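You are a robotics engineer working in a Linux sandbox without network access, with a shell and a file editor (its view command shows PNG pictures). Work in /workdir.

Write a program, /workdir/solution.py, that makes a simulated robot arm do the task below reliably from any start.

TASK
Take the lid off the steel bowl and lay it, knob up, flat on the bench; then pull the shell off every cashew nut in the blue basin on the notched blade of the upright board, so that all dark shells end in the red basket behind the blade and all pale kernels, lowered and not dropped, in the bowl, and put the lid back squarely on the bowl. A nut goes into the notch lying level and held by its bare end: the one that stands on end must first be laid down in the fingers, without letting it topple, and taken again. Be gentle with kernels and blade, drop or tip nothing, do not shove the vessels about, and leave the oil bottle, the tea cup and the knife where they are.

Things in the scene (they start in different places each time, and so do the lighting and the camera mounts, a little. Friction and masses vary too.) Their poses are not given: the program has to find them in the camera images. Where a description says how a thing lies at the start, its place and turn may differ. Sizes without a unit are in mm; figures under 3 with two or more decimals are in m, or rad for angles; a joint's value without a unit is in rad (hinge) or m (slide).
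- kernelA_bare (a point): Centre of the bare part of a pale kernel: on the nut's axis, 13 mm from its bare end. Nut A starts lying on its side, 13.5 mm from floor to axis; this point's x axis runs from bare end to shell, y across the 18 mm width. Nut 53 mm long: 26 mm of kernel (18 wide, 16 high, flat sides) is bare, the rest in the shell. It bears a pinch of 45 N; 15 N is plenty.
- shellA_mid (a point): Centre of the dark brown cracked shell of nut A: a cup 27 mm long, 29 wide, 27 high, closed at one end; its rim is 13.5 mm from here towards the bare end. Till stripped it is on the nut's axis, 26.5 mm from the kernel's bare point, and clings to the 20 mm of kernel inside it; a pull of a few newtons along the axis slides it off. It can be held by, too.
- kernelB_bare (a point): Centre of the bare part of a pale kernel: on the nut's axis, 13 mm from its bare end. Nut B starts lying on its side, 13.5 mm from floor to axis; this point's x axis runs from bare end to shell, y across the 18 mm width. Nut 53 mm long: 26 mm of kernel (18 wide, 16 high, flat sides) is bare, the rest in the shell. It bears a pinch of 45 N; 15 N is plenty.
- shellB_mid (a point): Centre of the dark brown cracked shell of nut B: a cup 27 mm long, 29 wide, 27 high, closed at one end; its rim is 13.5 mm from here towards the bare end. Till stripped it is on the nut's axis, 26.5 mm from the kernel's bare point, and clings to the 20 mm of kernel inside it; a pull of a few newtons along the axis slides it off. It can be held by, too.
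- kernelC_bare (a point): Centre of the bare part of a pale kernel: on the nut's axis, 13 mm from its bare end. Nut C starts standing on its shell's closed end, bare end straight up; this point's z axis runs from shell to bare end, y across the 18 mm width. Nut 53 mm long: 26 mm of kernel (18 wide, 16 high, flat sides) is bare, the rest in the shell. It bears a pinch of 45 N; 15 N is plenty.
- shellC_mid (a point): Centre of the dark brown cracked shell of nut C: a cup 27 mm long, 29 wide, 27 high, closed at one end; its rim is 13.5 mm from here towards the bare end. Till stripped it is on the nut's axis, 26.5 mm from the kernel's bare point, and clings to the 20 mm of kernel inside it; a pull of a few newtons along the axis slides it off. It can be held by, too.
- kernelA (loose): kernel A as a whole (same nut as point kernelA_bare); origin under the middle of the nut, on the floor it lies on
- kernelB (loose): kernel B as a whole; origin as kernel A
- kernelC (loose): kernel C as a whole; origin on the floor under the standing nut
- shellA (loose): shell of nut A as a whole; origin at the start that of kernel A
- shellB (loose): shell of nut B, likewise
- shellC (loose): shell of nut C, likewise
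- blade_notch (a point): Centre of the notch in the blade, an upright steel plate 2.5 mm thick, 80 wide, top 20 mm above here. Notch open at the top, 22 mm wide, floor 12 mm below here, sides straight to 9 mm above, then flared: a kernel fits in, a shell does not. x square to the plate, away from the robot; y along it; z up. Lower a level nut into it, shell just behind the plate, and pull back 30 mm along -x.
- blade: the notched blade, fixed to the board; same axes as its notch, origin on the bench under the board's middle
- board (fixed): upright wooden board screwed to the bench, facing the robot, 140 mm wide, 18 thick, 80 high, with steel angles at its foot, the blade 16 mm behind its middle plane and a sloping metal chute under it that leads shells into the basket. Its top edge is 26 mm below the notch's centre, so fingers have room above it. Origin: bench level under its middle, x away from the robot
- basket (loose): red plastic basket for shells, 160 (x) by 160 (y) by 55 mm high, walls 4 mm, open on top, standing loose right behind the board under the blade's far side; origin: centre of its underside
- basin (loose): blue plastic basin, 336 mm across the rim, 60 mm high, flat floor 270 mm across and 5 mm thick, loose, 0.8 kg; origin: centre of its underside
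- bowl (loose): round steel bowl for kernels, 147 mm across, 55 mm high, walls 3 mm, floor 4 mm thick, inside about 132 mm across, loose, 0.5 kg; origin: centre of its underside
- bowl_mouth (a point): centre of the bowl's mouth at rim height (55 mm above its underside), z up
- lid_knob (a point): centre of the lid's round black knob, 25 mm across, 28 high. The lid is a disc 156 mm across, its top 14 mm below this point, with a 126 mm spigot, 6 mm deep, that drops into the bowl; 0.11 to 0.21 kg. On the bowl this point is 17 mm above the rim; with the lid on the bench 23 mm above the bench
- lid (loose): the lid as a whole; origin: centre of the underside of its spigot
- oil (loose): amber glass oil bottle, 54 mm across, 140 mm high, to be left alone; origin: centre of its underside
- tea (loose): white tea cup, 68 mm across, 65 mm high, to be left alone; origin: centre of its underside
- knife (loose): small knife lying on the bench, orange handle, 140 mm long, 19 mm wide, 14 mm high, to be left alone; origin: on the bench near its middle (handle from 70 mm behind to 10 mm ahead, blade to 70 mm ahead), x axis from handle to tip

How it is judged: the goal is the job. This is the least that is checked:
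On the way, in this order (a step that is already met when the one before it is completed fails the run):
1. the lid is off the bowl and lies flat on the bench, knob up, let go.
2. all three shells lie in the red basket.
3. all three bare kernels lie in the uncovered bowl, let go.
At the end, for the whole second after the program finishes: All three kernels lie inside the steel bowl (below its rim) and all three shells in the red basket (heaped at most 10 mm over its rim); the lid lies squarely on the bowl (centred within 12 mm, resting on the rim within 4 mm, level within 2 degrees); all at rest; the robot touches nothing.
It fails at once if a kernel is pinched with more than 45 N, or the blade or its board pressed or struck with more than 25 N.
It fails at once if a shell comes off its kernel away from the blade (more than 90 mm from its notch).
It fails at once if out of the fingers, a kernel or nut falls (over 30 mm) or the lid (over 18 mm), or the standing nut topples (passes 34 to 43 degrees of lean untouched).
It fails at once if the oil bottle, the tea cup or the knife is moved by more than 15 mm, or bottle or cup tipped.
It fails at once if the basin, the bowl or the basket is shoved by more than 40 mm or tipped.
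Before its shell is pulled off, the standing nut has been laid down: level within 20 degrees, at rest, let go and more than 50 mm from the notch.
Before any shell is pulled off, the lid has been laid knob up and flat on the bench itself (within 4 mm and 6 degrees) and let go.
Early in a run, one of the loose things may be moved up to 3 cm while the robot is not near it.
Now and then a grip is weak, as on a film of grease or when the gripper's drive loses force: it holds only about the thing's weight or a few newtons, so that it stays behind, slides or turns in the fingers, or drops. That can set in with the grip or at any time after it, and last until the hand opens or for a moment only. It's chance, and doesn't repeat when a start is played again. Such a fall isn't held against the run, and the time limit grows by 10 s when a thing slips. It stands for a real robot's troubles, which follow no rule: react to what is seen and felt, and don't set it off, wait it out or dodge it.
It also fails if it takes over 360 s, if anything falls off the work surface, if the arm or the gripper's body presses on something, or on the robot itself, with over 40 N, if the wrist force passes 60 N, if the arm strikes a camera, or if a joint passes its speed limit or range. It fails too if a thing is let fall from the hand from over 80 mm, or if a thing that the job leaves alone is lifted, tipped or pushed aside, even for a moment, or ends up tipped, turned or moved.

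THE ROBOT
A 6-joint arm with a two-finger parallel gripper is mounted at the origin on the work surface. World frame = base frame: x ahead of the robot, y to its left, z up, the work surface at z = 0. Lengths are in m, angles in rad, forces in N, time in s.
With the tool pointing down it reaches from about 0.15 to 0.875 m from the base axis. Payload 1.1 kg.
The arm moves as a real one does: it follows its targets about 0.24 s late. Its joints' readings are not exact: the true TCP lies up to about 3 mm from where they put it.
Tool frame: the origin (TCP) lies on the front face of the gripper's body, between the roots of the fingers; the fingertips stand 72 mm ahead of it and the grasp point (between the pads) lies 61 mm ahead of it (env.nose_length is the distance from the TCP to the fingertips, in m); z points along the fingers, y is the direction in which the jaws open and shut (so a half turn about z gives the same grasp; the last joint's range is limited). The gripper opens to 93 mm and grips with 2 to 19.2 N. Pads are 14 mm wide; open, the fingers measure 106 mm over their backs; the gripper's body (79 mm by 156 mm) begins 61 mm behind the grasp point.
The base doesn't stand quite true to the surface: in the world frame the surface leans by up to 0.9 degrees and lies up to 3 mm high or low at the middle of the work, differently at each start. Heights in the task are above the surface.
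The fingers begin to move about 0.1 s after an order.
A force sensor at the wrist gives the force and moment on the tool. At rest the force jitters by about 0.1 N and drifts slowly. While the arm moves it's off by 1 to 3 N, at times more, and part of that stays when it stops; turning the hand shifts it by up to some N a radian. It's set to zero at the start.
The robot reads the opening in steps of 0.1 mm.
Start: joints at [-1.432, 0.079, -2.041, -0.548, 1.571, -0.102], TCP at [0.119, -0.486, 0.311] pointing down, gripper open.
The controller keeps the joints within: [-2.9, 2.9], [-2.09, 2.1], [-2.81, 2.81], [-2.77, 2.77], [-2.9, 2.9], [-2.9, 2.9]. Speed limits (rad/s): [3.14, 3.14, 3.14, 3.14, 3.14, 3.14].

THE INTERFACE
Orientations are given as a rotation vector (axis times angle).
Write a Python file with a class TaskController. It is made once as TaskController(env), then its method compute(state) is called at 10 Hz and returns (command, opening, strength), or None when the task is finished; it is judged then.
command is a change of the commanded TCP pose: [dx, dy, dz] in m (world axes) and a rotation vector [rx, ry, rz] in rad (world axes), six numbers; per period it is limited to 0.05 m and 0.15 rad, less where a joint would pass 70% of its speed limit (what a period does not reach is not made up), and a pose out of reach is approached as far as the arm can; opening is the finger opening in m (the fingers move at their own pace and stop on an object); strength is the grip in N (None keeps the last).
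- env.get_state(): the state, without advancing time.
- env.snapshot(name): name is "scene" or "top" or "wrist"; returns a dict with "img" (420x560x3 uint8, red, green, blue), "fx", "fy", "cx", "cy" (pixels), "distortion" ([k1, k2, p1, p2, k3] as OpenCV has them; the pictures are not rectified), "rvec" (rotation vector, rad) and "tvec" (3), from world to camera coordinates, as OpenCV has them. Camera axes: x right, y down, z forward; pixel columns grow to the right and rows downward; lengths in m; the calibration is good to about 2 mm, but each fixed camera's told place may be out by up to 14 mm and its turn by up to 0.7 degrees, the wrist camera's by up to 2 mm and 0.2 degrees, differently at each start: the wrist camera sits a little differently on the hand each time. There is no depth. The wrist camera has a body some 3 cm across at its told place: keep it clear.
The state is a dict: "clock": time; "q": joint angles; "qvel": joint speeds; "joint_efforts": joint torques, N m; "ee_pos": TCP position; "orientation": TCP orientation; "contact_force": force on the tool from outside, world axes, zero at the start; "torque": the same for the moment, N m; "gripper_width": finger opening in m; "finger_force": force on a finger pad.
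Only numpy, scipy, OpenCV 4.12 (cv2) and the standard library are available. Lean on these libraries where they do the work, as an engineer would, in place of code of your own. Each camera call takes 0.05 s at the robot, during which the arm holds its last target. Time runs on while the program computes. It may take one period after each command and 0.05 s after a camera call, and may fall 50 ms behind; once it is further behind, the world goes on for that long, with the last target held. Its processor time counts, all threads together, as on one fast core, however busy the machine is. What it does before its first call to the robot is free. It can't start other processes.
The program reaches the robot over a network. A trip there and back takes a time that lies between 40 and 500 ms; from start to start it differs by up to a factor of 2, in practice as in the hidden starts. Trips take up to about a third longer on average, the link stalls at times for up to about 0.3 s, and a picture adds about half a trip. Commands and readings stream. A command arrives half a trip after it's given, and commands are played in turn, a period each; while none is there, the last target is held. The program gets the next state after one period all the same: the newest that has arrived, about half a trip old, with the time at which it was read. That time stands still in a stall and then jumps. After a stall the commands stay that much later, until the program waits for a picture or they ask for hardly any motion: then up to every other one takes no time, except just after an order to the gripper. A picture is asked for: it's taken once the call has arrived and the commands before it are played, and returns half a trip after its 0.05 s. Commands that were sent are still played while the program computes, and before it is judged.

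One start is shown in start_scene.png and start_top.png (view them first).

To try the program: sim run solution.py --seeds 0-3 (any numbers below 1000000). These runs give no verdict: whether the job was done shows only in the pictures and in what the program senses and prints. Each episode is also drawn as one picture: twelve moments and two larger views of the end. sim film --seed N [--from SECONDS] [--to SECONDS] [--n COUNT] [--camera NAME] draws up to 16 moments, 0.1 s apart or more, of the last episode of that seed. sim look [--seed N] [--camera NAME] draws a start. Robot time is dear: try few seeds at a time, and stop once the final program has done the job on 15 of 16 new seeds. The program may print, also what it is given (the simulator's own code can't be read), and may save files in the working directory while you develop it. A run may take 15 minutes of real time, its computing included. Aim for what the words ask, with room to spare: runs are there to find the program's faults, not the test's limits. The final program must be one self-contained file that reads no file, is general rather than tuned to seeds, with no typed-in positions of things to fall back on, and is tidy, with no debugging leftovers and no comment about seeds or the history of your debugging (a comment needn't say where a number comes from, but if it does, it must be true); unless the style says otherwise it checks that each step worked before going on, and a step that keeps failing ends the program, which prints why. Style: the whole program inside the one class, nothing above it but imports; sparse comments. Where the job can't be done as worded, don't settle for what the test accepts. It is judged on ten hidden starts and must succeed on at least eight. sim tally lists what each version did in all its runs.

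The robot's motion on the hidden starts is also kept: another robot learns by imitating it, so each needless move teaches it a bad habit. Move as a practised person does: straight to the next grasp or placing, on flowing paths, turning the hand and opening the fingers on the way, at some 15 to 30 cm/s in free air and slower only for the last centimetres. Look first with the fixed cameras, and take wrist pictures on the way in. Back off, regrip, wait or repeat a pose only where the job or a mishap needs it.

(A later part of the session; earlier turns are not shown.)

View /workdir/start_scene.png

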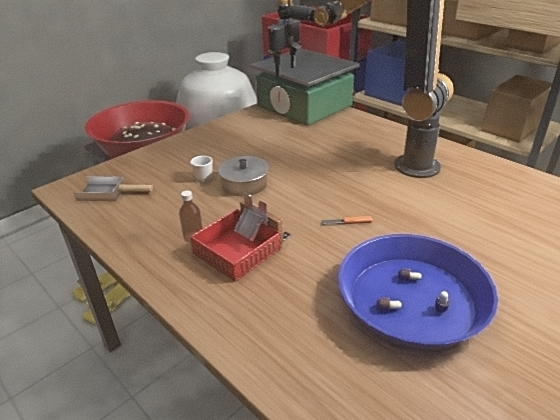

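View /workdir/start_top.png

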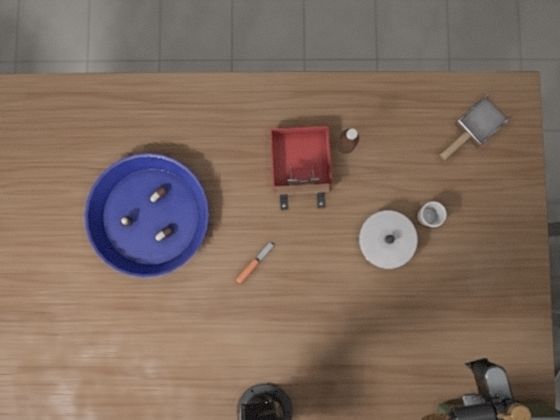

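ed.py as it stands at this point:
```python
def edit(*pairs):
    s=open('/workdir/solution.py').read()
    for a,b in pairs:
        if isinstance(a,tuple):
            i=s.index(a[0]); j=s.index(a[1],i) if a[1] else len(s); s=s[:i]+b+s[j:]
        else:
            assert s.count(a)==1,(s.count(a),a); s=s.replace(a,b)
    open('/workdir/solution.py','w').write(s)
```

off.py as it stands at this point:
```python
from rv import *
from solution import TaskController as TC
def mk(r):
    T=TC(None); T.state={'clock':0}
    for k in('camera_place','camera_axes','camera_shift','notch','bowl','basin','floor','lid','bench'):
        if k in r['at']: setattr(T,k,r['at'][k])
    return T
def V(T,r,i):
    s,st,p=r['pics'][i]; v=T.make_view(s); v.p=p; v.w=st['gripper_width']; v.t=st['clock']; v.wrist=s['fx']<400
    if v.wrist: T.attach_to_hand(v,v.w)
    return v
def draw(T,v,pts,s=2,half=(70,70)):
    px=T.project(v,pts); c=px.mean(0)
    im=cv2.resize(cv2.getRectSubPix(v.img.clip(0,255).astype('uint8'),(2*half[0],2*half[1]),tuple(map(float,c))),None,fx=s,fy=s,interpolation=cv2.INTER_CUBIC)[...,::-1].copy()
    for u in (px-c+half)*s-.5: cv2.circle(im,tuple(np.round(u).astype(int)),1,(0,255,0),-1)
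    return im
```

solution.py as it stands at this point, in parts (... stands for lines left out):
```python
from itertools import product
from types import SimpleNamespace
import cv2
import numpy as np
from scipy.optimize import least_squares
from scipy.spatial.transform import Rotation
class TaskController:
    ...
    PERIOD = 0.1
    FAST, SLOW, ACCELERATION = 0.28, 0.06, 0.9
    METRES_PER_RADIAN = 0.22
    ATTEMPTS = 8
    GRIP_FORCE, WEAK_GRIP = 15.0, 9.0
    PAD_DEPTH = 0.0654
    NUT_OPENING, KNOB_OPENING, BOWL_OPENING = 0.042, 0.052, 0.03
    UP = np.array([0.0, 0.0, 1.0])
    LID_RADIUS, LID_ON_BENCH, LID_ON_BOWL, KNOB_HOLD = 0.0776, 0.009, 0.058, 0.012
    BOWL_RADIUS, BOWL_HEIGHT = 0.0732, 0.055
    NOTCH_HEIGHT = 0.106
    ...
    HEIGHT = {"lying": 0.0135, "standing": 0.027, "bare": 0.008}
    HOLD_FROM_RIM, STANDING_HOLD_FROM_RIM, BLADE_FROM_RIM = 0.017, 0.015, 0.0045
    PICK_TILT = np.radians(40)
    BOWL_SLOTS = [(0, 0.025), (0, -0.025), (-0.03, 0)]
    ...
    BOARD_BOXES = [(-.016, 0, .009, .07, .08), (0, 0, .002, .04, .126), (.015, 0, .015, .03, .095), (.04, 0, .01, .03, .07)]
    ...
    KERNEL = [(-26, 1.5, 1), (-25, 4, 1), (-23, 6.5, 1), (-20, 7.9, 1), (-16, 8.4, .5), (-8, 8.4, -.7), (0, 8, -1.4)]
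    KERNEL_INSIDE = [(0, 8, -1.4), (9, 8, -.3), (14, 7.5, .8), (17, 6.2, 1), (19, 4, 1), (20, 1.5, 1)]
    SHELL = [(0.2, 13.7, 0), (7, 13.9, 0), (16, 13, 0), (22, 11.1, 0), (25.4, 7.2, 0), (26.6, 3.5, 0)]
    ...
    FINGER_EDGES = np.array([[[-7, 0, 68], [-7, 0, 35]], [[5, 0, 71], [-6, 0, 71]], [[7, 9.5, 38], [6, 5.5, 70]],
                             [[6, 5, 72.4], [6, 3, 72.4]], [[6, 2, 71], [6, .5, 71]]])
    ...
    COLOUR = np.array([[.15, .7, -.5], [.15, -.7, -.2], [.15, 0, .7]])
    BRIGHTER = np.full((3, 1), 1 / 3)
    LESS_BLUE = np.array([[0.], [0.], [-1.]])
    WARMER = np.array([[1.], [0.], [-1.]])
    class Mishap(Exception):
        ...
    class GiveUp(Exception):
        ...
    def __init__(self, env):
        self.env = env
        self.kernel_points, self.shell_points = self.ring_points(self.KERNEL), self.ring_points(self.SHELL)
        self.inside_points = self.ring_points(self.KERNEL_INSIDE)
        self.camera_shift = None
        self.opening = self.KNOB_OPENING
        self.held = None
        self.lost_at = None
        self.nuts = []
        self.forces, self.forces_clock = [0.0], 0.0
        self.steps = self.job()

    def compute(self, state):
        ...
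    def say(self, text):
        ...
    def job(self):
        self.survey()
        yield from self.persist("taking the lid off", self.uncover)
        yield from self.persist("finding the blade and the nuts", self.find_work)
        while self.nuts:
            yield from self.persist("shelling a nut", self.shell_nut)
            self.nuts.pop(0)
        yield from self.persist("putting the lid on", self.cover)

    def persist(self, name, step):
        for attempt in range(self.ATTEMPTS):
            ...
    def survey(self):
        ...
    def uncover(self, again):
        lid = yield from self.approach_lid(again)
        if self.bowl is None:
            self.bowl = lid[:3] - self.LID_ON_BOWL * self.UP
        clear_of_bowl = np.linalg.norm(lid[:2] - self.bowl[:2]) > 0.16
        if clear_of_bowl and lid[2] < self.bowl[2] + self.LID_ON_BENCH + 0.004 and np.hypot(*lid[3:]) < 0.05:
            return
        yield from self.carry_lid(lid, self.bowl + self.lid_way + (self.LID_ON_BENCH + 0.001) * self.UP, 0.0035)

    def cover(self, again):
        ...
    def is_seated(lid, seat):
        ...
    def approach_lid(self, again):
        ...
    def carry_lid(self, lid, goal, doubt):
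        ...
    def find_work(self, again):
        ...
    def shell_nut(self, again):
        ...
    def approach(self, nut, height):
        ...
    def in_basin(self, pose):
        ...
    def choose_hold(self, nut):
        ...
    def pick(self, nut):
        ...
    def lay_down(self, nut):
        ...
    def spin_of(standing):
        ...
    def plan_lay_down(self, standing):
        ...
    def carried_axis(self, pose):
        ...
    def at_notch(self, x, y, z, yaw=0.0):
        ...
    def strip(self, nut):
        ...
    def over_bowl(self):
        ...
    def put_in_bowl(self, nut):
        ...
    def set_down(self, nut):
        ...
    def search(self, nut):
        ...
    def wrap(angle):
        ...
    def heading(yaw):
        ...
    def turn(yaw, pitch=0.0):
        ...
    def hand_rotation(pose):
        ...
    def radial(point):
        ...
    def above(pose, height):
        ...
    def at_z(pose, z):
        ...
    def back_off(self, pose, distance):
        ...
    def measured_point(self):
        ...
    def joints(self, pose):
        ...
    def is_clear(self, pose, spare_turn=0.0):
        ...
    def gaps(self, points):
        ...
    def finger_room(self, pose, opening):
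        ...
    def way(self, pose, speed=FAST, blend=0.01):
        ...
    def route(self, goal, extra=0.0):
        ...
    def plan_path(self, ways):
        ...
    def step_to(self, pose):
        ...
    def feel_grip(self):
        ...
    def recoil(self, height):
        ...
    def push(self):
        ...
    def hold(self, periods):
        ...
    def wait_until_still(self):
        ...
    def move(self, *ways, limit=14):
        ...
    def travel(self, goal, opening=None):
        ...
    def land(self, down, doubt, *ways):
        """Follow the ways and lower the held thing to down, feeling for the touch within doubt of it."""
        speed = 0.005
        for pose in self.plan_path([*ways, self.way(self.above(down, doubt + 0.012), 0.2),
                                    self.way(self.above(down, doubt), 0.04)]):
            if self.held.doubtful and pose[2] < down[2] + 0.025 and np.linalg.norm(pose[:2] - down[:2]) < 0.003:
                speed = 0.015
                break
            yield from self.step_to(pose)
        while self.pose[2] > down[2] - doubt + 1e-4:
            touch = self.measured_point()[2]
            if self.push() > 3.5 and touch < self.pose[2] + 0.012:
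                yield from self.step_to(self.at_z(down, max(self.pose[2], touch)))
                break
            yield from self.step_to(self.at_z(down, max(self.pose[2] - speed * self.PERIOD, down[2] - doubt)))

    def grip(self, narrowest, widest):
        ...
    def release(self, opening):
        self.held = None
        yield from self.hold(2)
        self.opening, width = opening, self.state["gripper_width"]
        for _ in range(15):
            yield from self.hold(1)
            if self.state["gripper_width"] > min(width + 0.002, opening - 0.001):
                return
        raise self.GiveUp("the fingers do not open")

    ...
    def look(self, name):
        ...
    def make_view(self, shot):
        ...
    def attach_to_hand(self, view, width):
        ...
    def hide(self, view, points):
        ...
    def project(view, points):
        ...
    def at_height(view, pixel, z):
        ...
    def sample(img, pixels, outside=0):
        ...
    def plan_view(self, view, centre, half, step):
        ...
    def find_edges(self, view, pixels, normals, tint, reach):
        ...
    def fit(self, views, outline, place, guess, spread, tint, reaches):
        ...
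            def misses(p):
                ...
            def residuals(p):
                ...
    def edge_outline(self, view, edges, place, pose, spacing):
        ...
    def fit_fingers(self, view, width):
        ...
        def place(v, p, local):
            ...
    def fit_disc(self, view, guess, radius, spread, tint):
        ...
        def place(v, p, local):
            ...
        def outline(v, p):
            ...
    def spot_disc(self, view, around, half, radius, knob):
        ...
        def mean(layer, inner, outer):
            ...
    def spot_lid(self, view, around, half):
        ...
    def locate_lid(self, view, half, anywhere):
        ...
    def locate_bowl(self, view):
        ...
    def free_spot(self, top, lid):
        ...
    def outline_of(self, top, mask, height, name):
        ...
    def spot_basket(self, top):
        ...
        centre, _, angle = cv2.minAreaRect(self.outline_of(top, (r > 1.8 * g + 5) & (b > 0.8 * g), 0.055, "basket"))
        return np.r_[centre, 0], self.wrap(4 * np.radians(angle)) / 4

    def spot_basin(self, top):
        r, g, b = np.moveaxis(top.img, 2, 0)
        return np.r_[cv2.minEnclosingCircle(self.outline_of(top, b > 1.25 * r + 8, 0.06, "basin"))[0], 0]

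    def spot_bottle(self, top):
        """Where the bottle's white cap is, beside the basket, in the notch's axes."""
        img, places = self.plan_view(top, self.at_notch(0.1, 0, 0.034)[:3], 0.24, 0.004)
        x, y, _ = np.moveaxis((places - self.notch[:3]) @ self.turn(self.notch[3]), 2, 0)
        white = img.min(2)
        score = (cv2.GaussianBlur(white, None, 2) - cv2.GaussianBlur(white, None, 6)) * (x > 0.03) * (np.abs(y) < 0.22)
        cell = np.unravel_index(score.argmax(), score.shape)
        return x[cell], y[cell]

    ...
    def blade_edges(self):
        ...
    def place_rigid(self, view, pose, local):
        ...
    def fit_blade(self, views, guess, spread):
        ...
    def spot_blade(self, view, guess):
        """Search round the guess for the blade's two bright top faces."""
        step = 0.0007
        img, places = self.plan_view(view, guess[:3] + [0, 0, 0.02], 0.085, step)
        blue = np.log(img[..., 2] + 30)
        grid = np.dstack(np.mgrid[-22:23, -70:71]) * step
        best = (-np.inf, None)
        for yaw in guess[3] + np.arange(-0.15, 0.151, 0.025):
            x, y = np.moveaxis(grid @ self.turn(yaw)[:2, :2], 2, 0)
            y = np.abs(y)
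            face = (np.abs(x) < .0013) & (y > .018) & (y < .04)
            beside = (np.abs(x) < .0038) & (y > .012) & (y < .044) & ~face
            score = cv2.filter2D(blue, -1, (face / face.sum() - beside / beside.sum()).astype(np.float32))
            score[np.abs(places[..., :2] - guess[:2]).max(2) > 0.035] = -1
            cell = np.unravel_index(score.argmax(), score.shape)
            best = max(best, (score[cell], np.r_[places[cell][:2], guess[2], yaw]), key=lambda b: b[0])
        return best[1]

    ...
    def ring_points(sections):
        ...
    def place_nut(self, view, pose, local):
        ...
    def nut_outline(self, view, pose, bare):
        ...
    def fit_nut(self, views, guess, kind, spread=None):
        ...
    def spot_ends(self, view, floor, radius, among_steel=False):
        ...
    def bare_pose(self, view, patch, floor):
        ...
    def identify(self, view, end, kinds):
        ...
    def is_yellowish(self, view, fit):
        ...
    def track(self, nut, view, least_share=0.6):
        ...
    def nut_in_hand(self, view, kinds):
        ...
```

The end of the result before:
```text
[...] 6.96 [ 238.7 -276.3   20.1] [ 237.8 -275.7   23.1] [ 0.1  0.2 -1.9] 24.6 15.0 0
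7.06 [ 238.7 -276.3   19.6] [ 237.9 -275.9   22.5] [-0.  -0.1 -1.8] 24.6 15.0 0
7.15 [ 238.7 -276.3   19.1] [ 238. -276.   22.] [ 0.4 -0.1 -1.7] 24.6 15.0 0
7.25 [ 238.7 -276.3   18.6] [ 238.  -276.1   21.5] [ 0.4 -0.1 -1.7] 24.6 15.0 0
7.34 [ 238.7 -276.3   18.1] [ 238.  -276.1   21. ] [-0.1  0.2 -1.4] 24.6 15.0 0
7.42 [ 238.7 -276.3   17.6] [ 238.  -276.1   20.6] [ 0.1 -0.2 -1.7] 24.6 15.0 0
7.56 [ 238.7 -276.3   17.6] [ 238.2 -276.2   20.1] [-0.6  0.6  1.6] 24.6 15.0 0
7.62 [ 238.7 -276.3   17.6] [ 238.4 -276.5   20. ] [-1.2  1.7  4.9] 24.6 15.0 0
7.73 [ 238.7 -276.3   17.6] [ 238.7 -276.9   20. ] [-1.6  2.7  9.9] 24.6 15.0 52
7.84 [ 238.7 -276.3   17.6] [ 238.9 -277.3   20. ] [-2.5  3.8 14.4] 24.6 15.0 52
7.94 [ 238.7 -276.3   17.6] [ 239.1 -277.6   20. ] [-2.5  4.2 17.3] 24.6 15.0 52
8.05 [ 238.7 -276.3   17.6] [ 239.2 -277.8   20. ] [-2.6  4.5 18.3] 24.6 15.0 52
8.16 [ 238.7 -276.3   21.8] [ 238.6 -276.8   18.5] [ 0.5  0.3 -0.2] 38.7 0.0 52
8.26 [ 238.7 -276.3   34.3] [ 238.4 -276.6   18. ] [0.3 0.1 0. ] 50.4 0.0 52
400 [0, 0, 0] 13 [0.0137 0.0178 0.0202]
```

```bash
cd /workdir; python3 - <<'E'
from ed import edit
import re
edit(("(self.LID_ON_BENCH + 0.001) * self.UP, 0.0035)","(self.LID_ON_BENCH + 0.002) * self.UP, 0.003)"),
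('''        while self.pose[2] > down[2] - doubt + 1e-4:
''','''        if not (doubt or self.held.doubtful):
            yield from self.hold(2)
        while self.pose[2] > down[2] - doubt + 1e-4:
'''),
("        self.held = None\n        yield from self.hold(2)\n","        self.held = None\n"),
("0.02], 0.085, step)","0.02], 0.095, step)"),("np.arange(-0.15, 0.151, 0.025)","np.arange(-0.12, 0.121, 0.04)"),(".max(2) > 0.035] = -1",".max(2) > 0.045] = -1"),
('''self.cover)
''','''self.cover)
        if self.count_shells(self.look("top")) < 3:
            raise self.GiveUp("fewer than three shells are to be seen in the basket")
'''),
("    def spot_bottle(",'''    def count_shells(self, top):
        """By the area of the basket's floor, beyond the chute, that is neither red nor bright."""
        centre, yaw = self.spot_basket(top)
        step = 0.002
        img, places = self.plan_view(top, centre + 0.03 * self.UP, 0.11, step)
        x, y, _ = np.moveaxis((places - centre) @ self.turn(yaw), 2, 0)
        inside = (x > -0.025) & (x < 0.074) & (np.abs(y) < 0.074)
        dark = (img[..., 0] < 1.7 * img[..., 1]) & (img[..., 0] < np.median(img[inside][:, 0]))
        self.area = (dark & inside).sum() * step ** 2
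        return round((dark & inside).sum() * step ** 2 / 0.00055)

    def spot_bottle('''))
s=open('solution.py').read()
s=re.sub(r'\n *(if best is not None: )?self.say\(f"(grip|lid|bowl|track|  joint|held) .*','',s)
open('solution.py','w').write(s)
E
python3 - <<'E'
from off import *
import time
for k in range(7):
    r=load(k);T=mk(r); print(T.count_shells(V(T,r,len(r['pics'])-1)),T.area*1e6,T.count_shells(V(T,r,0)),T.area*1e6)
for k in range(len(glob.glob('d/r_*'))):
    r=load(k);T=mk(r); ii=[i for i,p in enumerate(r['pics']) if p[0]['fx']>500]
    if len(ii)<2: continue
    c,y=T.spot_basket(V(T,r,0)); g=np.r_[c-.078*T.heading(y)+[0,0,.106],y]; v=V(T,r,ii[1]-1); t=time.time()
    f=T.fit_blade([v],T.spot_blade(v,g),[.01,.01,.006,.1]); print((g-T.notch)*1e3,(f.pose-T.notch)*1e3,round(f.share,2),round(time.time()-t,3))
E
sed -i '/self.area = /d' solution.py; cat solution.py | sed -n 1,560p
```

```text
2 1268.0 0 0.0
3 1483.9999999999998 0 0.0
2 1256.0 0 0.0
2 1284.0 0 0.0
2 1251.9999999999998 0 0.0
3 1580.0 0 0.0
1 600.0 0 0.0
[ 5.8829  1.7221 -1.5215 -9.64  ] [ 0.1004 -0.165   0.987  -0.1188] 1.0 0.067
[-14.5613  22.2311   2.3489  -0.9159] [ 0.0999 -0.1955  0.7172  0.076 ] 1.0 0.063
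[10.998   5.6399 -0.896   4.2331] [ 52.2637  31.5016   0.7668 -40.2429] 0.21 0.061
[-14.2956   4.3286  -1.9434 -12.5576] [ 0.0228 -0.0361  0.4982 -0.4149] 0.88 0.06
[-0.4503 -7.2294  2.214  -6.0235] [ 43.9281  27.5023   2.3872 -56.1032] 0.24 0.059
[ -4.5301  -0.5049  -0.4455 -16.9038] [ 0.1582 -0.1228  0.0285 -4.3945] 0.99 0.06
[-4.5011  4.211   1.4442 -7.6273] [ 0.1768 -0.6559  1.4479  2.7363] 0.99 0.061
[-2.5007  0.6834 -0.539   6.6404] [ 0.0538 -0.0006 -0.3395 -3.7523] 1.0 0.059
[-5.233   6.1114  2.152   5.2708] [ 0.1302 -0.1965  0.265  -1.953 ] 1.0 0.059
[-3.3385 -4.926  -0.8011  8.6413] [-0.2417  0.3637 -2.7581  3.9311] 0.98 0.059
[9.8974 5.7053 0.8243 4.8825] [ 0.0249  0.0402 -0.6436  0.9601] 0.99 0.058
[-20.2883   0.0677   0.6924  19.177 ] [-0.0156  0.0125  2.2076  4.0697] 0.97 0.059
[-0.4682 10.815  -0.2601  9.7614] [-0.001   0.0013 -0.0076  0.035 ] 0.91 0.059
[-0.4439 10.5249 -0.3738 11.3222] [ 0.0209 -0.2874 -0.1408  1.6017] 0.91 0.058
[-20.3233  -0.0782   0.4832  22.1319] [-0.0653 -0.0559  2.0704  3.6457] 0.98 0.062
[11.7389 12.0947  1.0289  7.1347] [ 0.1975 -0.2769  0.0384 -0.2798] 0.93 0.06
[-6.107  12.1644  1.7548 16.267 ] [ 37.0348  46.3271   2.0772 -34.5135] 0.24 0.058
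from itertools import product
from types import SimpleNamespace

import cv2
import numpy as np
from scipy.optimize import least_squares
from scipy.spatial.transform import Rotation


class TaskController:
    """Shells the cashew nuts. The job is a generator that yields one arm command per period.

    Hand pose: x, y, z of a point between the pads 7 mm behind the fingertips, yaw, tilt about the jaw axis.
    Nut pose: x, y, z of the centre of the shell's rim, yaw, pitch, and the direction (y, z) the kernel curves in.
    Lid pose: x, y, z of the centre of its top, and its lean towards x and y.
    """

    PERIOD = 0.1
    FAST, SLOW, ACCELERATION = 0.28, 0.06, 0.9
    METRES_PER_RADIAN = 0.22
    ATTEMPTS = 8
    GRIP_FORCE, WEAK_GRIP = 15.0, 9.0
    PAD_DEPTH = 0.0654
    NUT_OPENING, KNOB_OPENING, BOWL_OPENING = 0.042, 0.052, 0.03
    UP = np.array([0.0, 0.0, 1.0])

    LID_RADIUS, LID_ON_BENCH, LID_ON_BOWL, KNOB_HOLD = 0.0776, 0.009, 0.058, 0.012
    BOWL_RADIUS, BOWL_HEIGHT = 0.0732, 0.055
    NOTCH_HEIGHT = 0.106
    # Height of a nut pose above what the nut rests on.
    HEIGHT = {"lying": 0.0135, "standing": 0.027, "bare": 0.008}
    HOLD_FROM_RIM, STANDING_HOLD_FROM_RIM, BLADE_FROM_RIM = 0.017, 0.015, 0.0045
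    PICK_TILT = np.radians(40)
    BOWL_SLOTS = [(0, 0.025), (0, -0.025), (-0.03, 0)]
    # Board, blade and chute as boxes in the notch's axes: centre x, centre y, half length, half width, height.
    BOARD_BOXES = [(-.016, 0, .009, .07, .08), (0, 0, .002, .04, .126), (.015, 0, .015, .03, .095), (.04, 0, .01, .03, .07)]

    # Round sections in mm: distance from the shell's rim, radius, sideways offset of the centre.
    KERNEL = [(-26, 1.5, 1), (-25, 4, 1), (-23, 6.5, 1), (-20, 7.9, 1), (-16, 8.4, .5), (-8, 8.4, -.7), (0, 8, -1.4)]
    KERNEL_INSIDE = [(0, 8, -1.4), (9, 8, -.3), (14, 7.5, .8), (17, 6.2, 1), (19, 4, 1), (20, 1.5, 1)]
    SHELL = [(0.2, 13.7, 0), (7, 13.9, 0), (16, 13, 0), (22, 11.1, 0), (25.4, 7.2, 0), (26.6, 3.5, 0)]
    # Edges of the +y finger in mm: tool x, distance from the pad's face, tool z.
    FINGER_EDGES = np.array([[[-7, 0, 68], [-7, 0, 35]], [[5, 0, 71], [-6, 0, 71]], [[7, 9.5, 38], [6, 5.5, 70]],
                             [[6, 5, 72.4], [6, 3, 72.4]], [[6, 2, 71], [6, .5, 71]]])
    # What counts as an edge: any change of colour, or a signed change going outwards.
    COLOUR = np.array([[.15, .7, -.5], [.15, -.7, -.2], [.15, 0, .7]])
    BRIGHTER = np.full((3, 1), 1 / 3)
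    LESS_BLUE = np.array([[0.], [0.], [-1.]])
    WARMER = np.array([[1.], [0.], [-1.]])

    class Mishap(Exception):
        """A step went wrong and may be tried again."""

    class GiveUp(Exception):
        """The job cannot go on."""

    def __init__(self, env):
        self.env = env
        self.kernel_points, self.shell_points = self.ring_points(self.KERNEL), self.ring_points(self.SHELL)
        self.inside_points = self.ring_points(self.KERNEL_INSIDE)
        self.camera_shift = None
        self.opening = self.KNOB_OPENING
        self.held = None
        self.lost_at = None
        self.nuts = []
        self.forces, self.forces_clock = [0.0], 0.0
        self.steps = self.job()

    def compute(self, state):
        self.state = state
        try:
            return next(self.steps), self.opening, self.GRIP_FORCE
        except StopIteration:
            self.say("done")
        except (self.GiveUp, self.Mishap) as reason:
            self.say(f"giving up: {reason}")
        return None

    def say(self, text):
        print(f"{self.state['clock']:6.1f} s  {text}")

    # ---- the job

    def job(self):
        self.survey()
        yield from self.persist("taking the lid off", self.uncover)
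        yield from self.persist("finding the blade and the nuts", self.find_work)
        while self.nuts:
            yield from self.persist("shelling a nut", self.shell_nut)
            self.nuts.pop(0)
        yield from self.persist("putting the lid on", self.cover)
        if self.count_shells(self.look("top")) < 3:
            raise self.GiveUp("fewer than three shells are to be seen in the basket")

    def persist(self, name, step):
        for attempt in range(self.ATTEMPTS):
            try:
                if attempt:
                    yield from self.wait_until_still()
                yield from step(again=attempt > 0)
                self.say(f"{name}: ok")
                return
            except self.Mishap as mishap:
                self.say(f"{name}: {mishap}")
        raise self.GiveUp(f"{name} failed {self.ATTEMPTS} times")

    def survey(self):
        top, wrist = self.look("top"), self.make_view(self.env.snapshot("wrist"))
        self.state = self.env.get_state()
        axes = Rotation.from_rotvec(self.state["orientation"]).as_matrix()
        self.camera_place, self.camera_axes = (wrist.eye - self.state["ee_pos"]) @ axes, (wrist.rot @ axes).T
        self.pose = np.r_[self.measured_point(), np.arctan2(axes[1, 0], axes[0, 0]), 0]
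        self.lid = self.spot_lid(top, np.array([0.5, 0, self.LID_ON_BOWL]), 0.48)
        self.bowl = None
        self.lid_way = self.free_spot(top, self.lid) - self.lid * [1, 1, 0]
        basket, yaw = self.spot_basket(top)
        self.notch = np.r_[basket - 0.078 * self.heading(yaw) + self.NOTCH_HEIGHT * self.UP, yaw]

    # ---- the lid

    def uncover(self, again):
        lid = yield from self.approach_lid(again)
        if self.bowl is None:
            self.bowl = lid[:3] - self.LID_ON_BOWL * self.UP
        clear_of_bowl = np.linalg.norm(lid[:2] - self.bowl[:2]) > 0.16
        if clear_of_bowl and lid[2] < self.bowl[2] + self.LID_ON_BENCH + 0.004 and np.hypot(*lid[3:]) < 0.05:
            return
        yield from self.carry_lid(lid, self.bowl + self.lid_way + (self.LID_ON_BENCH + 0.002) * self.UP, 0.003)

    def cover(self, again):
        seat = self.bowl + self.LID_ON_BOWL * self.UP
        lid = yield from self.approach_lid(again)
        if not self.is_seated(lid, seat):
            yield from self.carry_lid(lid, seat, 0.0)
            yield from self.move(self.way(self.above(self.pose, 0.075)))
            if not self.is_seated(self.locate_lid(self.look("wrist"), 0.03, anywhere=False), seat):
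                raise self.Mishap("the lid does not sit squarely")

    @staticmethod
    def is_seated(lid, seat):
        return np.linalg.norm(lid[:2] - seat[:2]) < 0.0045 and abs(lid[2] - seat[2]) < 0.0025

    def approach_lid(self, again):
        if self.lost_at is not None:
            around = np.r_[self.lost_at[:2], self.LID_ON_BOWL]
            yield from self.travel(self.radial(around + 0.18 * self.UP), self.KNOB_OPENING)
            yield from self.wait_until_still()
            self.lid = self.spot_lid(self.look("wrist"), around, 0.18)
        yield from self.travel(self.radial(self.lid + (0.1 if again else 0.08) * self.UP), self.KNOB_OPENING)
        self.lost_at = self.lid
        lid = self.locate_lid(self.look("wrist"), 0.06, anywhere=again and self.bowl is not None)
        self.lost_at = None
        return lid

    def carry_lid(self, lid, goal, doubt):
        lean = np.hypot(*lid[3:])
        knob = np.r_[lid[:3] + self.KNOB_HOLD * np.r_[lid[3:], 1], self.pose[3], 0]
        if lean > 0.08:
            knob[3] += self.wrap(2 * (np.arctan2(lid[4], lid[3]) - knob[3])) / 2
            knob[4] = np.arctan(lid[3:] @ self.heading(knob[3])[:2])
        yield from self.move(self.way(self.back_off(knob, 0.035), blend=0.02), self.way(knob, 0.1))
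        yield from self.grip(0.022, 0.03)
        down = self.radial(goal + self.KNOB_HOLD * self.UP)
        height = self.bowl[2] + self.LID_ON_BOWL + self.KNOB_HOLD + 0.03
        lifted = np.r_[knob[:2] + 0.02 * lid[3:], height, knob[3], 0]
        yield from self.land(down, doubt, self.way(lifted, 0.15, 0.015),
                             self.way(self.at_z(down, height), blend=0.02 if goal[2] < lid[2] - 0.02 else 0.012))
        self.lid = np.r_[goal[:2], self.pose[2] - self.KNOB_HOLD]
        yield from self.release(self.KNOB_OPENING)

    # ---- the nuts

    def find_work(self, again):
        yield from self.travel(self.at_notch(-0.02, 0, 0.1) if again else self.at_notch(-0.05, 0, 0.065))
        view, top = self.look("wrist"), self.look("top")
        blade = self.fit_blade([view], self.spot_blade(view, self.notch), [.01, .01, .006, .1])
        if blade.share < 0.6:
            raise self.Mishap("the blade is not to be seen")
        self.notch, self.blade_views = blade.pose, [view]
        self.bench = self.notch[2] - self.NOTCH_HEIGHT
        top.eye = top.eye + self.lid - self.spot_lid(top, self.lid, 0.05)
        self.basin, self.floor = self.spot_basin(top), self.bench + 0.005
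        x, y, _ = (self.spot_basket(top)[0] - self.notch[:3]) @ self.turn(self.notch[3])
        self.obstacles = [*self.BOARD_BOXES, (*self.spot_bottle(top), 0.03, 0.03, 0.142),
                          *[(x + side, y, 0.002, 0.08, 0.055) for side in (-0.078, 0.078)],
                          *[(x, y + side, 0.08, 0.002, 0.055) for side in (-0.078, 0.078)]]
        ends = sorted(self.spot_ends(top, self.basin + self.floor * self.UP, 0.13)[:3], key=lambda end: -end.shell)
        if len(ends) < 3:
            raise self.Mishap("fewer than three nuts are to be seen")
        lying = sorted((end.lying for end in ends[:2]), key=lambda pose: abs(self.wrap(pose[3] - self.pose[3])))
        self.nuts = [SimpleNamespace(pose=pose, kind=kind, views=[], home=pose[:2])
                     for pose, kind in zip([*lying, ends[2].standing], ["lying", "lying", "standing"])]

    def shell_nut(self, again):
        nut = self.nuts[0]
        if self.held:
            for_bowl = self.held.plain and nut.kind != "lying"
            yield from self.put_in_bowl(nut) if for_bowl else self.set_down(nut)
        if self.lost_at is not None:
            yield from self.search(nut)
        if nut.kind == "in bowl":
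            return
        if not (nut.kind == "standing" and nut.views and self.in_basin(nut.pose)):
            yield from self.approach(nut, 0.07)
        for _ in range(3):
            if nut.kind == "standing" and self.in_basin(nut.pose):
                yield from self.lay_down(nut)
                continue
            yield from self.pick(nut)
            if self.held.plain:
                break
            yield from self.set_down(nut)
            yield from self.approach(nut, 0.04)
        else:
            raise self.Mishap("the nut will not lie so that it can be taken by its bare end")
        if nut.kind == "lying":
            yield from self.strip(nut)
        yield from self.put_in_bowl(nut)

    def approach(self, nut, height):
        """Look at the nut from just above where it will be taken."""
        if nut.kind == "standing" and self.in_basin(nut.pose):
            over, opening = np.r_[nut.pose[:3], self.pose[3], 0], self.NUT_OPENING
        else:
            over, opening, _ = self.choose_hold(nut)
        yield from self.travel(self.above(over, height if self.in_basin(over) else 0.09), max(opening, self.NUT_OPENING))
        view = self.look("wrist")
        for other in self.nuts[1:]:
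            self.track(other, view, least_share=0.8)
        if not self.track(nut, view):
            self.lost_at = nut.pose[:3]
            raise self.Mishap("the nut is not where it was")
        if self.in_basin(nut.pose) and nut.kind == "lying":
            self.floor = nut.pose[2] - self.HEIGHT["lying"]

    def in_basin(self, pose):
        return np.linalg.norm(pose[:2] - self.basin[:2]) < 0.14

    def choose_hold(self, nut):
        """Hand pose, opening, and whether it is the plain hold by the bare end; others serve where room is short."""
        along, yaw = self.heading(nut.pose[3]), nut.pose[3]
        point = nut.pose[:3] + 0.002 * self.UP * (nut.kind == "bare")
        snug = 0.032
        if nut.kind == "standing":
            holds = [(point + self.STANDING_HOLD_FROM_RIM * self.UP, self.spin_of(nut.pose) + k * np.pi / 2, snug)
                     for k in range(4)]
        else:
            end, middle = point - self.HOLD_FROM_RIM * along, point - 0.003 * along * (nut.kind == "bare")
            holds = [(end, yaw, self.NUT_OPENING), (end, yaw, snug), (end, yaw + np.pi, snug),
                     (middle, yaw + np.pi / 2, 0.066), (middle, yaw - np.pi / 2, 0.066)]
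        base = self.joints(np.r_[point, 0, 0])[0]
        for margin, tilt, (k, (point, yaw, opening)) in product((1, 0), (0, -0.35, 0.35, -0.65, 0.65), enumerate(holds)):
            hold = np.r_[point, base + np.clip(self.wrap(yaw - base), -2.87, 2.87), tilt]
            if self.is_clear(hold) and self.is_clear(self.above(hold, 0.04)) and self.finger_room(hold, opening) > 0.003 * margin:
                return hold, opening, nut.kind != "standing" and k < 2 and tilt == 0
        raise self.GiveUp("the nut lies where the hand cannot get at it")

    def pick(self, nut):
        hold, self.opening, plain = self.choose_hold(nut)
        nut.views = []
        if self.in_basin(hold):
            yield from self.move(self.way(self.above(hold, 0.025), blend=0.015), self.way(hold, 0.08))
        else:
            yield from self.move(self.way(self.above(hold, 0.075)), self.way(hold, 0.04), limit=6)
        yield from self.grip(0.014, self.opening - 0.007)
        self.held.plain, self.held.doubtful = plain, nut.kind == "bare"

    def lay_down(self, nut):
        take, lay = self.plan_lay_down(nut.pose)
        yield from self.travel(self.above(self.back_off(take, 0.04), 0.015), self.NUT_OPENING)
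< truncated lines 295-326 >
...yaw - self.notch[3])
                cost = turning + 6 * (quarter % 2) + 20 * (ahead + abs(aside))
                options.append((cost, take, np.r_[point, lay_yaw, self.PICK_TILT - np.pi / 2]))
        for _, take, lay in sorted(options, key=lambda option: option[0]):
            sweep = [lay, *np.linspace(self.above(take, 0.02), self.above(lay, 0.03), 6)]
            if all(self.is_clear(pose) and self.gaps(self.carried_axis(pose)).min() > 0.016 for pose in sweep):
                return take, lay
        raise self.GiveUp("there is no room to lay the standing nut down")

    def carried_axis(self, pose):
        """Two points on the axis of the nut that was taken standing."""
        return pose[:3] + np.outer([0, 0.03], self.turn(pose[3], pose[4] + np.pi / 2 - self.PICK_TILT)[:, 0])

    def at_notch(self, x, y, z, yaw=0.0):
        return np.r_[self.notch[:3] + self.turn(self.notch[3]) @ [x, y, z], self.notch[3] + yaw, 0]

    def strip(self, nut):
        reach = self.HOLD_FROM_RIM - self.BLADE_FROM_RIM
        side = np.sign((self.pose[:3] - self.notch[:3]) @ self.turn(self.notch[3])[:, 1])
        post = self.at_notch(-reach, 0.045 * side, 0.048)
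        self.held.needs_firm_grip = True
        rise = 0.075 if self.in_basin(self.pose) else post[2] - self.pose[2] + 0.02
        yield from self.move(self.way(self.above(self.pose, rise), 0.22, 0.05),
                             self.way(self.at_z(0.4 * self.pose + 0.6 * post, post[2]), blend=0.06), self.way(post))
        view = self.look("wrist")
        held = self.nut_in_hand(view, ["lying"])
        if not held.in_place:
            raise self.Mishap("the nut lies askew in the fingers")
        self.hide(view, self.place_nut(view, held.pose, 1.15 * np.vstack([self.kernel_points, self.shell_points])))
        blade = self.fit_blade([*self.blade_views, view], self.notch, [.005, .005, .005, .05])
        if blade.share > 0.6:
            self.notch, self.blade_views = blade.pose, [*self.blade_views, view]
        skew = held.skew / 2 if abs(held.skew) > 0.06 else 0.0
        yield from self.move(self.way(self.at_notch(-reach, -reach * skew, 0.044, -skew), 0.15, 0.015),
                             self.way(self.at_notch(-reach, -reach * skew, 0, -skew), self.SLOW), limit=9)
        yield from self.hold(1)
        self.held.needs_firm_grip = False
        nut.kind = "unsure"
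        yield from self.move(self.way(self.at_notch(-reach - 0.034, -reach * skew, 0, -skew), 0.05, 0.005),
                             self.way(self.at_notch(-reach - 0.048, 0, 0.03), blend=0.02), self.way(self.over_bowl()))

    def over_bowl(self):
        return self.radial(self.bowl + 0.12 * self.UP)

    def put_in_bowl(self, nut):
        if np.linalg.norm(self.pose - self.over_bowl()) > 0.001:
            yield from self.travel(self.over_bowl())
        view = self.look("wrist")
        held = self.nut_in_hand(view, ["bare", "lying"] if nut.kind == "unsure" else ["bare"])
        nut.kind = held.kind if held.share > 0.5 else "bare"
        if nut.kind == "lying":
            raise self.Mishap("the shell is still on")
        self.held.doubtful |= not held.in_place
        self.locate_bowl(view)
        x, y = self.BOWL_SLOTS[-len(self.nuts)]
        down = np.r_[self.bowl + self.turn(self.pose[3]) @ [x, y, 0.0045 + self.HEIGHT["bare"]], self.pose[3], 0]
        yield from self.land(down, 0.0, self.way(self.above(down, 0.065), blend=0.03))
        yield from self.release(self.BOWL_OPENING)
        nut.kind = "in bowl"

    def set_down(self, nut):
        """Put a badly held nut back in its place in the basin, to be taken again."""
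        self.held.needs_firm_grip, self.held.doubtful = False, True
        taken = self.held.pose
        radial = np.arctan2(nut.home[1], nut.home[0])
        turn = taken[3] - radial
        yaw = radial + (np.clip(turn, -2, 2) if self.held.plain else np.copysign(np.pi / 2, turn))
        offset = self.turn(yaw - taken[3]) @ (taken[:3] - nut.pose[:3])
        nut.pose = np.r_[nut.home, self.floor + self.HEIGHT[nut.kind], nut.pose[3] + yaw - taken[3], nut.pose[4:]]
        down = np.r_[nut.pose[:3] + offset, yaw, taken[4]]
        yield from self.land(down, 0.0, *self.route(self.above(down, 0.075), 0.04 if nut.kind == "standing" else 0.015))
        yield from self.release(max(self.held.opening, self.NUT_OPENING))

    def search(self, nut):
        """Look for a dropped nut or kernel: where it was lost, then along the whole of its way."""
        offset = self.lost_at - self.bowl
        if nut.kind == "bare" and np.hypot(*offset[:2]) < 0.05 and offset[2] < self.BOWL_HEIGHT:
            nut.kind, self.lost_at = "in bowl", None
            return
        basket = self.at_notch(0.1, 0, 0)
        first = basket if np.linalg.norm(self.lost_at - self.notch[:3]) < 0.035 else self.lost_at
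        others = [post for post in (basket, self.at_notch(-0.08, 0, 0), self.basin, self.bowl) if post is not first]
        kinds = {"bare": ["bare"], "unsure": ["lying", "standing", "bare"]}.get(nut.kind, ["lying", "standing"])
        for post in [first, *sorted(others, key=lambda post: np.linalg.norm(post[:2] - self.lost_at[:2]))]:
            centre = np.r_[post[:2], self.bench + 0.003]
            yield from self.travel(self.radial(centre + 0.17 * self.UP), 0.09)
            yield from self.wait_until_still()
            view = self.look("wrist")
            found = [self.identify(view, end, kinds) for end in self.spot_ends(view, centre, 0.17, among_steel=True)]
            found = [f for f in found if f.share > 0.55 and f.seen > 0.7
                     and all(np.linalg.norm(f.pose[:2] - other.pose[:2]) > 0.03 for other in self.nuts[1:])]
            stray = [f for f in found if np.linalg.norm(f.pose[:2] - self.bowl[:2]) > 0.07 or f.kind != "bare"]
            if stray:
                best = min(stray, key=lambda f: f.misfit)
                nut.pose, nut.kind, nut.views, self.lost_at = best.pose, best.kind, [view], None
                return
            if len(found) > 3 - len(self.nuts):
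                nut.kind, self.lost_at = "in bowl", None
                return
        raise self.GiveUp("the dropped nut is nowhere to be seen")

    # ---- poses

    @staticmethod
    def wrap(angle):
        return (angle + np.pi) % (2 * np.pi) - np.pi

    @staticmethod
    def heading(yaw):
        return np.array([np.cos(yaw), np.sin(yaw), 0])

    @staticmethod
    def turn(yaw, pitch=0.0):
        return Rotation.from_euler("ZY", [yaw, pitch]).as_matrix()

    @staticmethod
    def hand_rotation(pose):
        return Rotation.from_euler("ZYX", [pose[3], pose[4], np.pi])

    @staticmethod
    def radial(point):
        return np.r_[point, np.arctan2(point[1], point[0]), 0]

    @staticmethod
    def above(pose, height):
        return pose + [0, 0, height, 0, 0]

    @staticmethod
    def at_z(pose, z):
        return np.r_[pose[:2], z, pose[3:]]

    def back_off(self, pose, distance):
        return np.r_[pose[:3] - self.hand_rotation(pose).apply([0, 0, distance]), pose[3:]]

    def measured_point(self):
        return self.state["ee_pos"] + Rotation.from_rotvec(self.state["orientation"]).apply([0, 0, self.PAD_DEPTH])

    def joints(self, pose):
        """The angles of the first and last joint, and the places of the outer and inner wrist joint."""
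        outer = self.back_off(pose, self.PAD_DEPTH + 0.129)[:3]
        base = np.arctan2(outer[1], outer[0]) - np.arcsin(0.051 / np.hypot(*outer[:2]))
        upright = Rotation.from_euler("z", -base) * self.hand_rotation(pose) * Rotation.from_euler("x", np.pi)
        pitch, _, spin = upright.as_euler("YXZ")
        return base, -spin, outer, outer - self.turn(base, pitch) @ [0.148, 0, 0]

    def is_clear(self, pose, spare_turn=0.0):
        """Whether the arm can take the pose with its wrist, body and camera off bench, board and bottle."""
        _, last, outer, inner = self.joints(pose)
        body = list(product(np.linspace(-.04, .04, 5), np.linspace(-.078, .078, 9), (0, -.02, -.04, -.06)))
        parts = pose[:3] + self.hand_rotation(pose).apply(np.vstack([body, self.camera_place]) - self.PAD_DEPTH * self.UP)
        parts, radii = np.vstack([parts, outer, inner]), np.r_[np.full(len(body), 0.005), 0.03, 0.06, 0.06]
        return (abs(last) < 2.88 - spare_turn and inner[2] > self.bench + 0.135 and np.hypot(*inner[:2]) < 0.74
                and np.all(self.gaps(parts) > radii))

    def gaps(self, points):
        """Each point's distance from board, basket, bottle, the walls of basin and bowl, and the other nuts."""
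        x, y, z = ((points - self.notch[:3] + self.NOTCH_HEIGHT * self.UP) @ self.turn(self.notch[3])).T
        gaps = [np.linalg.norm(np.c_[np.abs(x - at_x) - length, np.abs(y - at_y) - width, z - top].clip(0), axis=1)
                for at_x, at_y, length, width, top in self.obstacles]
        for centre, base, foot, rim, top in ((self.basin, self.floor, 0.136, 0.166, 0.055),
                                             (self.bowl, self.bowl[2], 0.07, 0.07, self.BOWL_HEIGHT)):
            height = points[:, 2] - base
            beside = np.linalg.norm(points[:, :2] - centre[:2], axis=1) - np.interp(height, [0, top], [foot, rim])
            gaps.append(np.hypot((np.abs(beside) - 0.003).clip(0), (height - top).clip(0)))
        for nut, (along, radius) in product(self.nuts[1:], ((-0.017, 0.013), (0.011, 0.019))):
            gaps.append(np.linalg.norm(points - nut.pose[:3] - along * self.turn(*nut.pose[3:5])[:, 0], axis=1) - radius)
        return np.min(gaps, axis=0)

    def finger_room(self, pose, opening):
        fingers = [(x, side * (opening / 2 + y), z) for side in (1, -1) for x in (-.007, 0, .007)
                   for z, thick in ((.007, .0065), (-.02, .009), (-.045, .015)) for y in np.linspace(0, thick, 4)]
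        return self.gaps(pose[:3] + self.hand_rotation(pose).apply(fingers)).min()

    # ---- arm and gripper

    def way(self, pose, speed=FAST, blend=0.01):
        return SimpleNamespace(pose=np.array(pose, float), speed=speed, blend=blend)

    def route(self, goal, extra=0.0):
        """Waypoints to a pose: up out of any vessel, and in an arch over what stands between."""
        leg = goal - self.pose
        length = np.hypot(*leg[:2]) + 1e-9
        if length < 0.06:
            rise = [self.way(self.above(self.pose, min(0.02, leg[2] / 2)), blend=0.015)] if leg[2] > 0.01 else []
            return rise + [self.way(goal)]
        share = (self.notch[:2] - self.pose[:2]) @ leg[:2] / length ** 2
        passes = np.linalg.norm(self.pose[:2] + np.clip(share, 0, 1) * leg[:2] - self.notch[:2]) < 0.13
        near = np.linalg.norm(self.pose[:2] - self.notch[:2]) < 0.11
        arch = self.notch[2] + 0.06 + extra
        clear = arch if near else 0.1 + extra
        ways = [self.way(self.at_z(self.pose, clear), blend=0.02 if near else 0.035)] if self.pose[2] < clear - 0.015 else []
        for s in (share - 0.09 / length, share + 0.09 / length) if passes else ():
            if 0.1 < s < 0.9:
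                ways.append(self.way(self.at_z(self.pose + s * leg, max(arch, self.pose[2] + s * leg[2])), blend=0.08))
        return ways + [self.way(goal)]

    def plan_path(self, ways):
        """One pose per period along the waypoints, corners rounded, within speed and acceleration limits."""
        scale = np.array([1, 1, 1, self.METRES_PER_RADIAN, self.METRES_PER_RADIAN])
        corners = [self.pose * scale] + [way.pose * scale for way in ways]
        points, speed = [corners[0]], [0.0]
        for before, corner, after, way, following in zip(corners, corners[1:], corners[2:], ways, ways[1:]):
            back, ahead = (min(0.5, way.blend / (np.linalg.norm(p - corner) + 1e-9)) * (p - corner)
                           for p in (before, after))
            u = np.linspace(0, 1, 16)[1:, None]
            points += [*np.linspace(points[-1], corner + back, 30)[1:], *(corner + (1 - u) ** 2 * back + u ** 2 * ahead)]
            speed += [way.speed] * 29 + list(np.linspace(way.speed, following.speed, 15))
        points = np.vstack([points, np.linspace(points[-1], corners[-1], 30)[1:]])
        speed = np.r_[speed, [ways[-1].speed] * 29]
        distinct = np.r_[True, np.linalg.norm(np.diff(points, axis=0), axis=1) > 1e-7]
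        points, speed = points[distinct], speed[distinct]
        if len(points) < 3:
            return [ways[-1].pose]
        legs = np.diff(points, axis=0)
        length = np.linalg.norm(legs, axis=1)
        bend = np.linalg.norm(np.diff(legs / length[:, None], axis=0), axis=1) * 2 / (length[1:] + length[:-1])
        speed[1:-1] = np.minimum(speed[1:-1], np.sqrt(self.ACCELERATION / (bend + 1e-9)))
        speed[-1] = 0
        for i in range(len(length)):
            speed[i + 1] = min(speed[i + 1], np.sqrt(speed[i] ** 2 + 2 * self.ACCELERATION * length[i]))
        for i in reversed(range(len(length))):
            speed[i] = min(speed[i], np.sqrt(speed[i + 1] ** 2 + 2 * self.ACCELERATION * length[i]))
        times = np.r_[0, np.cumsum(2 * length / (speed[1:] + speed[:-1]))]
        ticks = np.linspace(0, times[-1], int(times[-1] / self.PERIOD) + 2)[1:]
        return np.column_stack([np.interp(ticks, times, column) for column in points.T]) / scale

    def step_to(self, pose):
        old, self.pose = self.pose, pose
        shift = self.back_off(pose, self.PAD_DEPTH)[:3] - self.back_off(old, self.PAD_DEPTH)[:3]
        yield np.r_[shift, (self.hand_rotation(pose) * self.hand_rotation(old).inv()).as_rotvec()]
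        if self.state["clock"] > self.forces_clock:
            self.forces, self.forces_clock = [*self.forces[-14:], self.state["contact_force"][2]], self.state["clock"]
        if self.held:
            yield from self.feel_grip()

    def feel_grip(self):
        held = self.held
        if abs(self.state["gripper_width"] - held.width) < 0.003:
            held.last_at = self.measured_point()
        if self.state["gripper_width"] < 0.011:
            stayed_behind = np.linalg.norm(held.last_at - held.pose[:3]) < 0.035
            self.held, self.lost_at = None, None if stayed_behind else held.last_at
            yield from self.recoil(0.01)
            raise self.Mishap("it slipped out of the fingers")
        if self.state["finger_force"] < self.WEAK_GRIP:
            held.doubtful = True
            if np.linalg.norm(self.pose[:3] - held.pose[:3]) < 0.018:
                self.held, self.opening = None, held.opening
                raise self.Mishap("the grip went weak")
            if held.needs_firm_grip:
                held.needs_firm_grip = False
                raise self.Mishap("the grip went weak")

    def recoil(self, height):
        """Take back the part of a descent that the arm has been told but has not yet made."""
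        z = self.measured_point()[2] + height
        while self.pose[2] < z:
            yield from self.step_to(self.at_z(self.pose, min(z, self.pose[2] + 0.035)))
```

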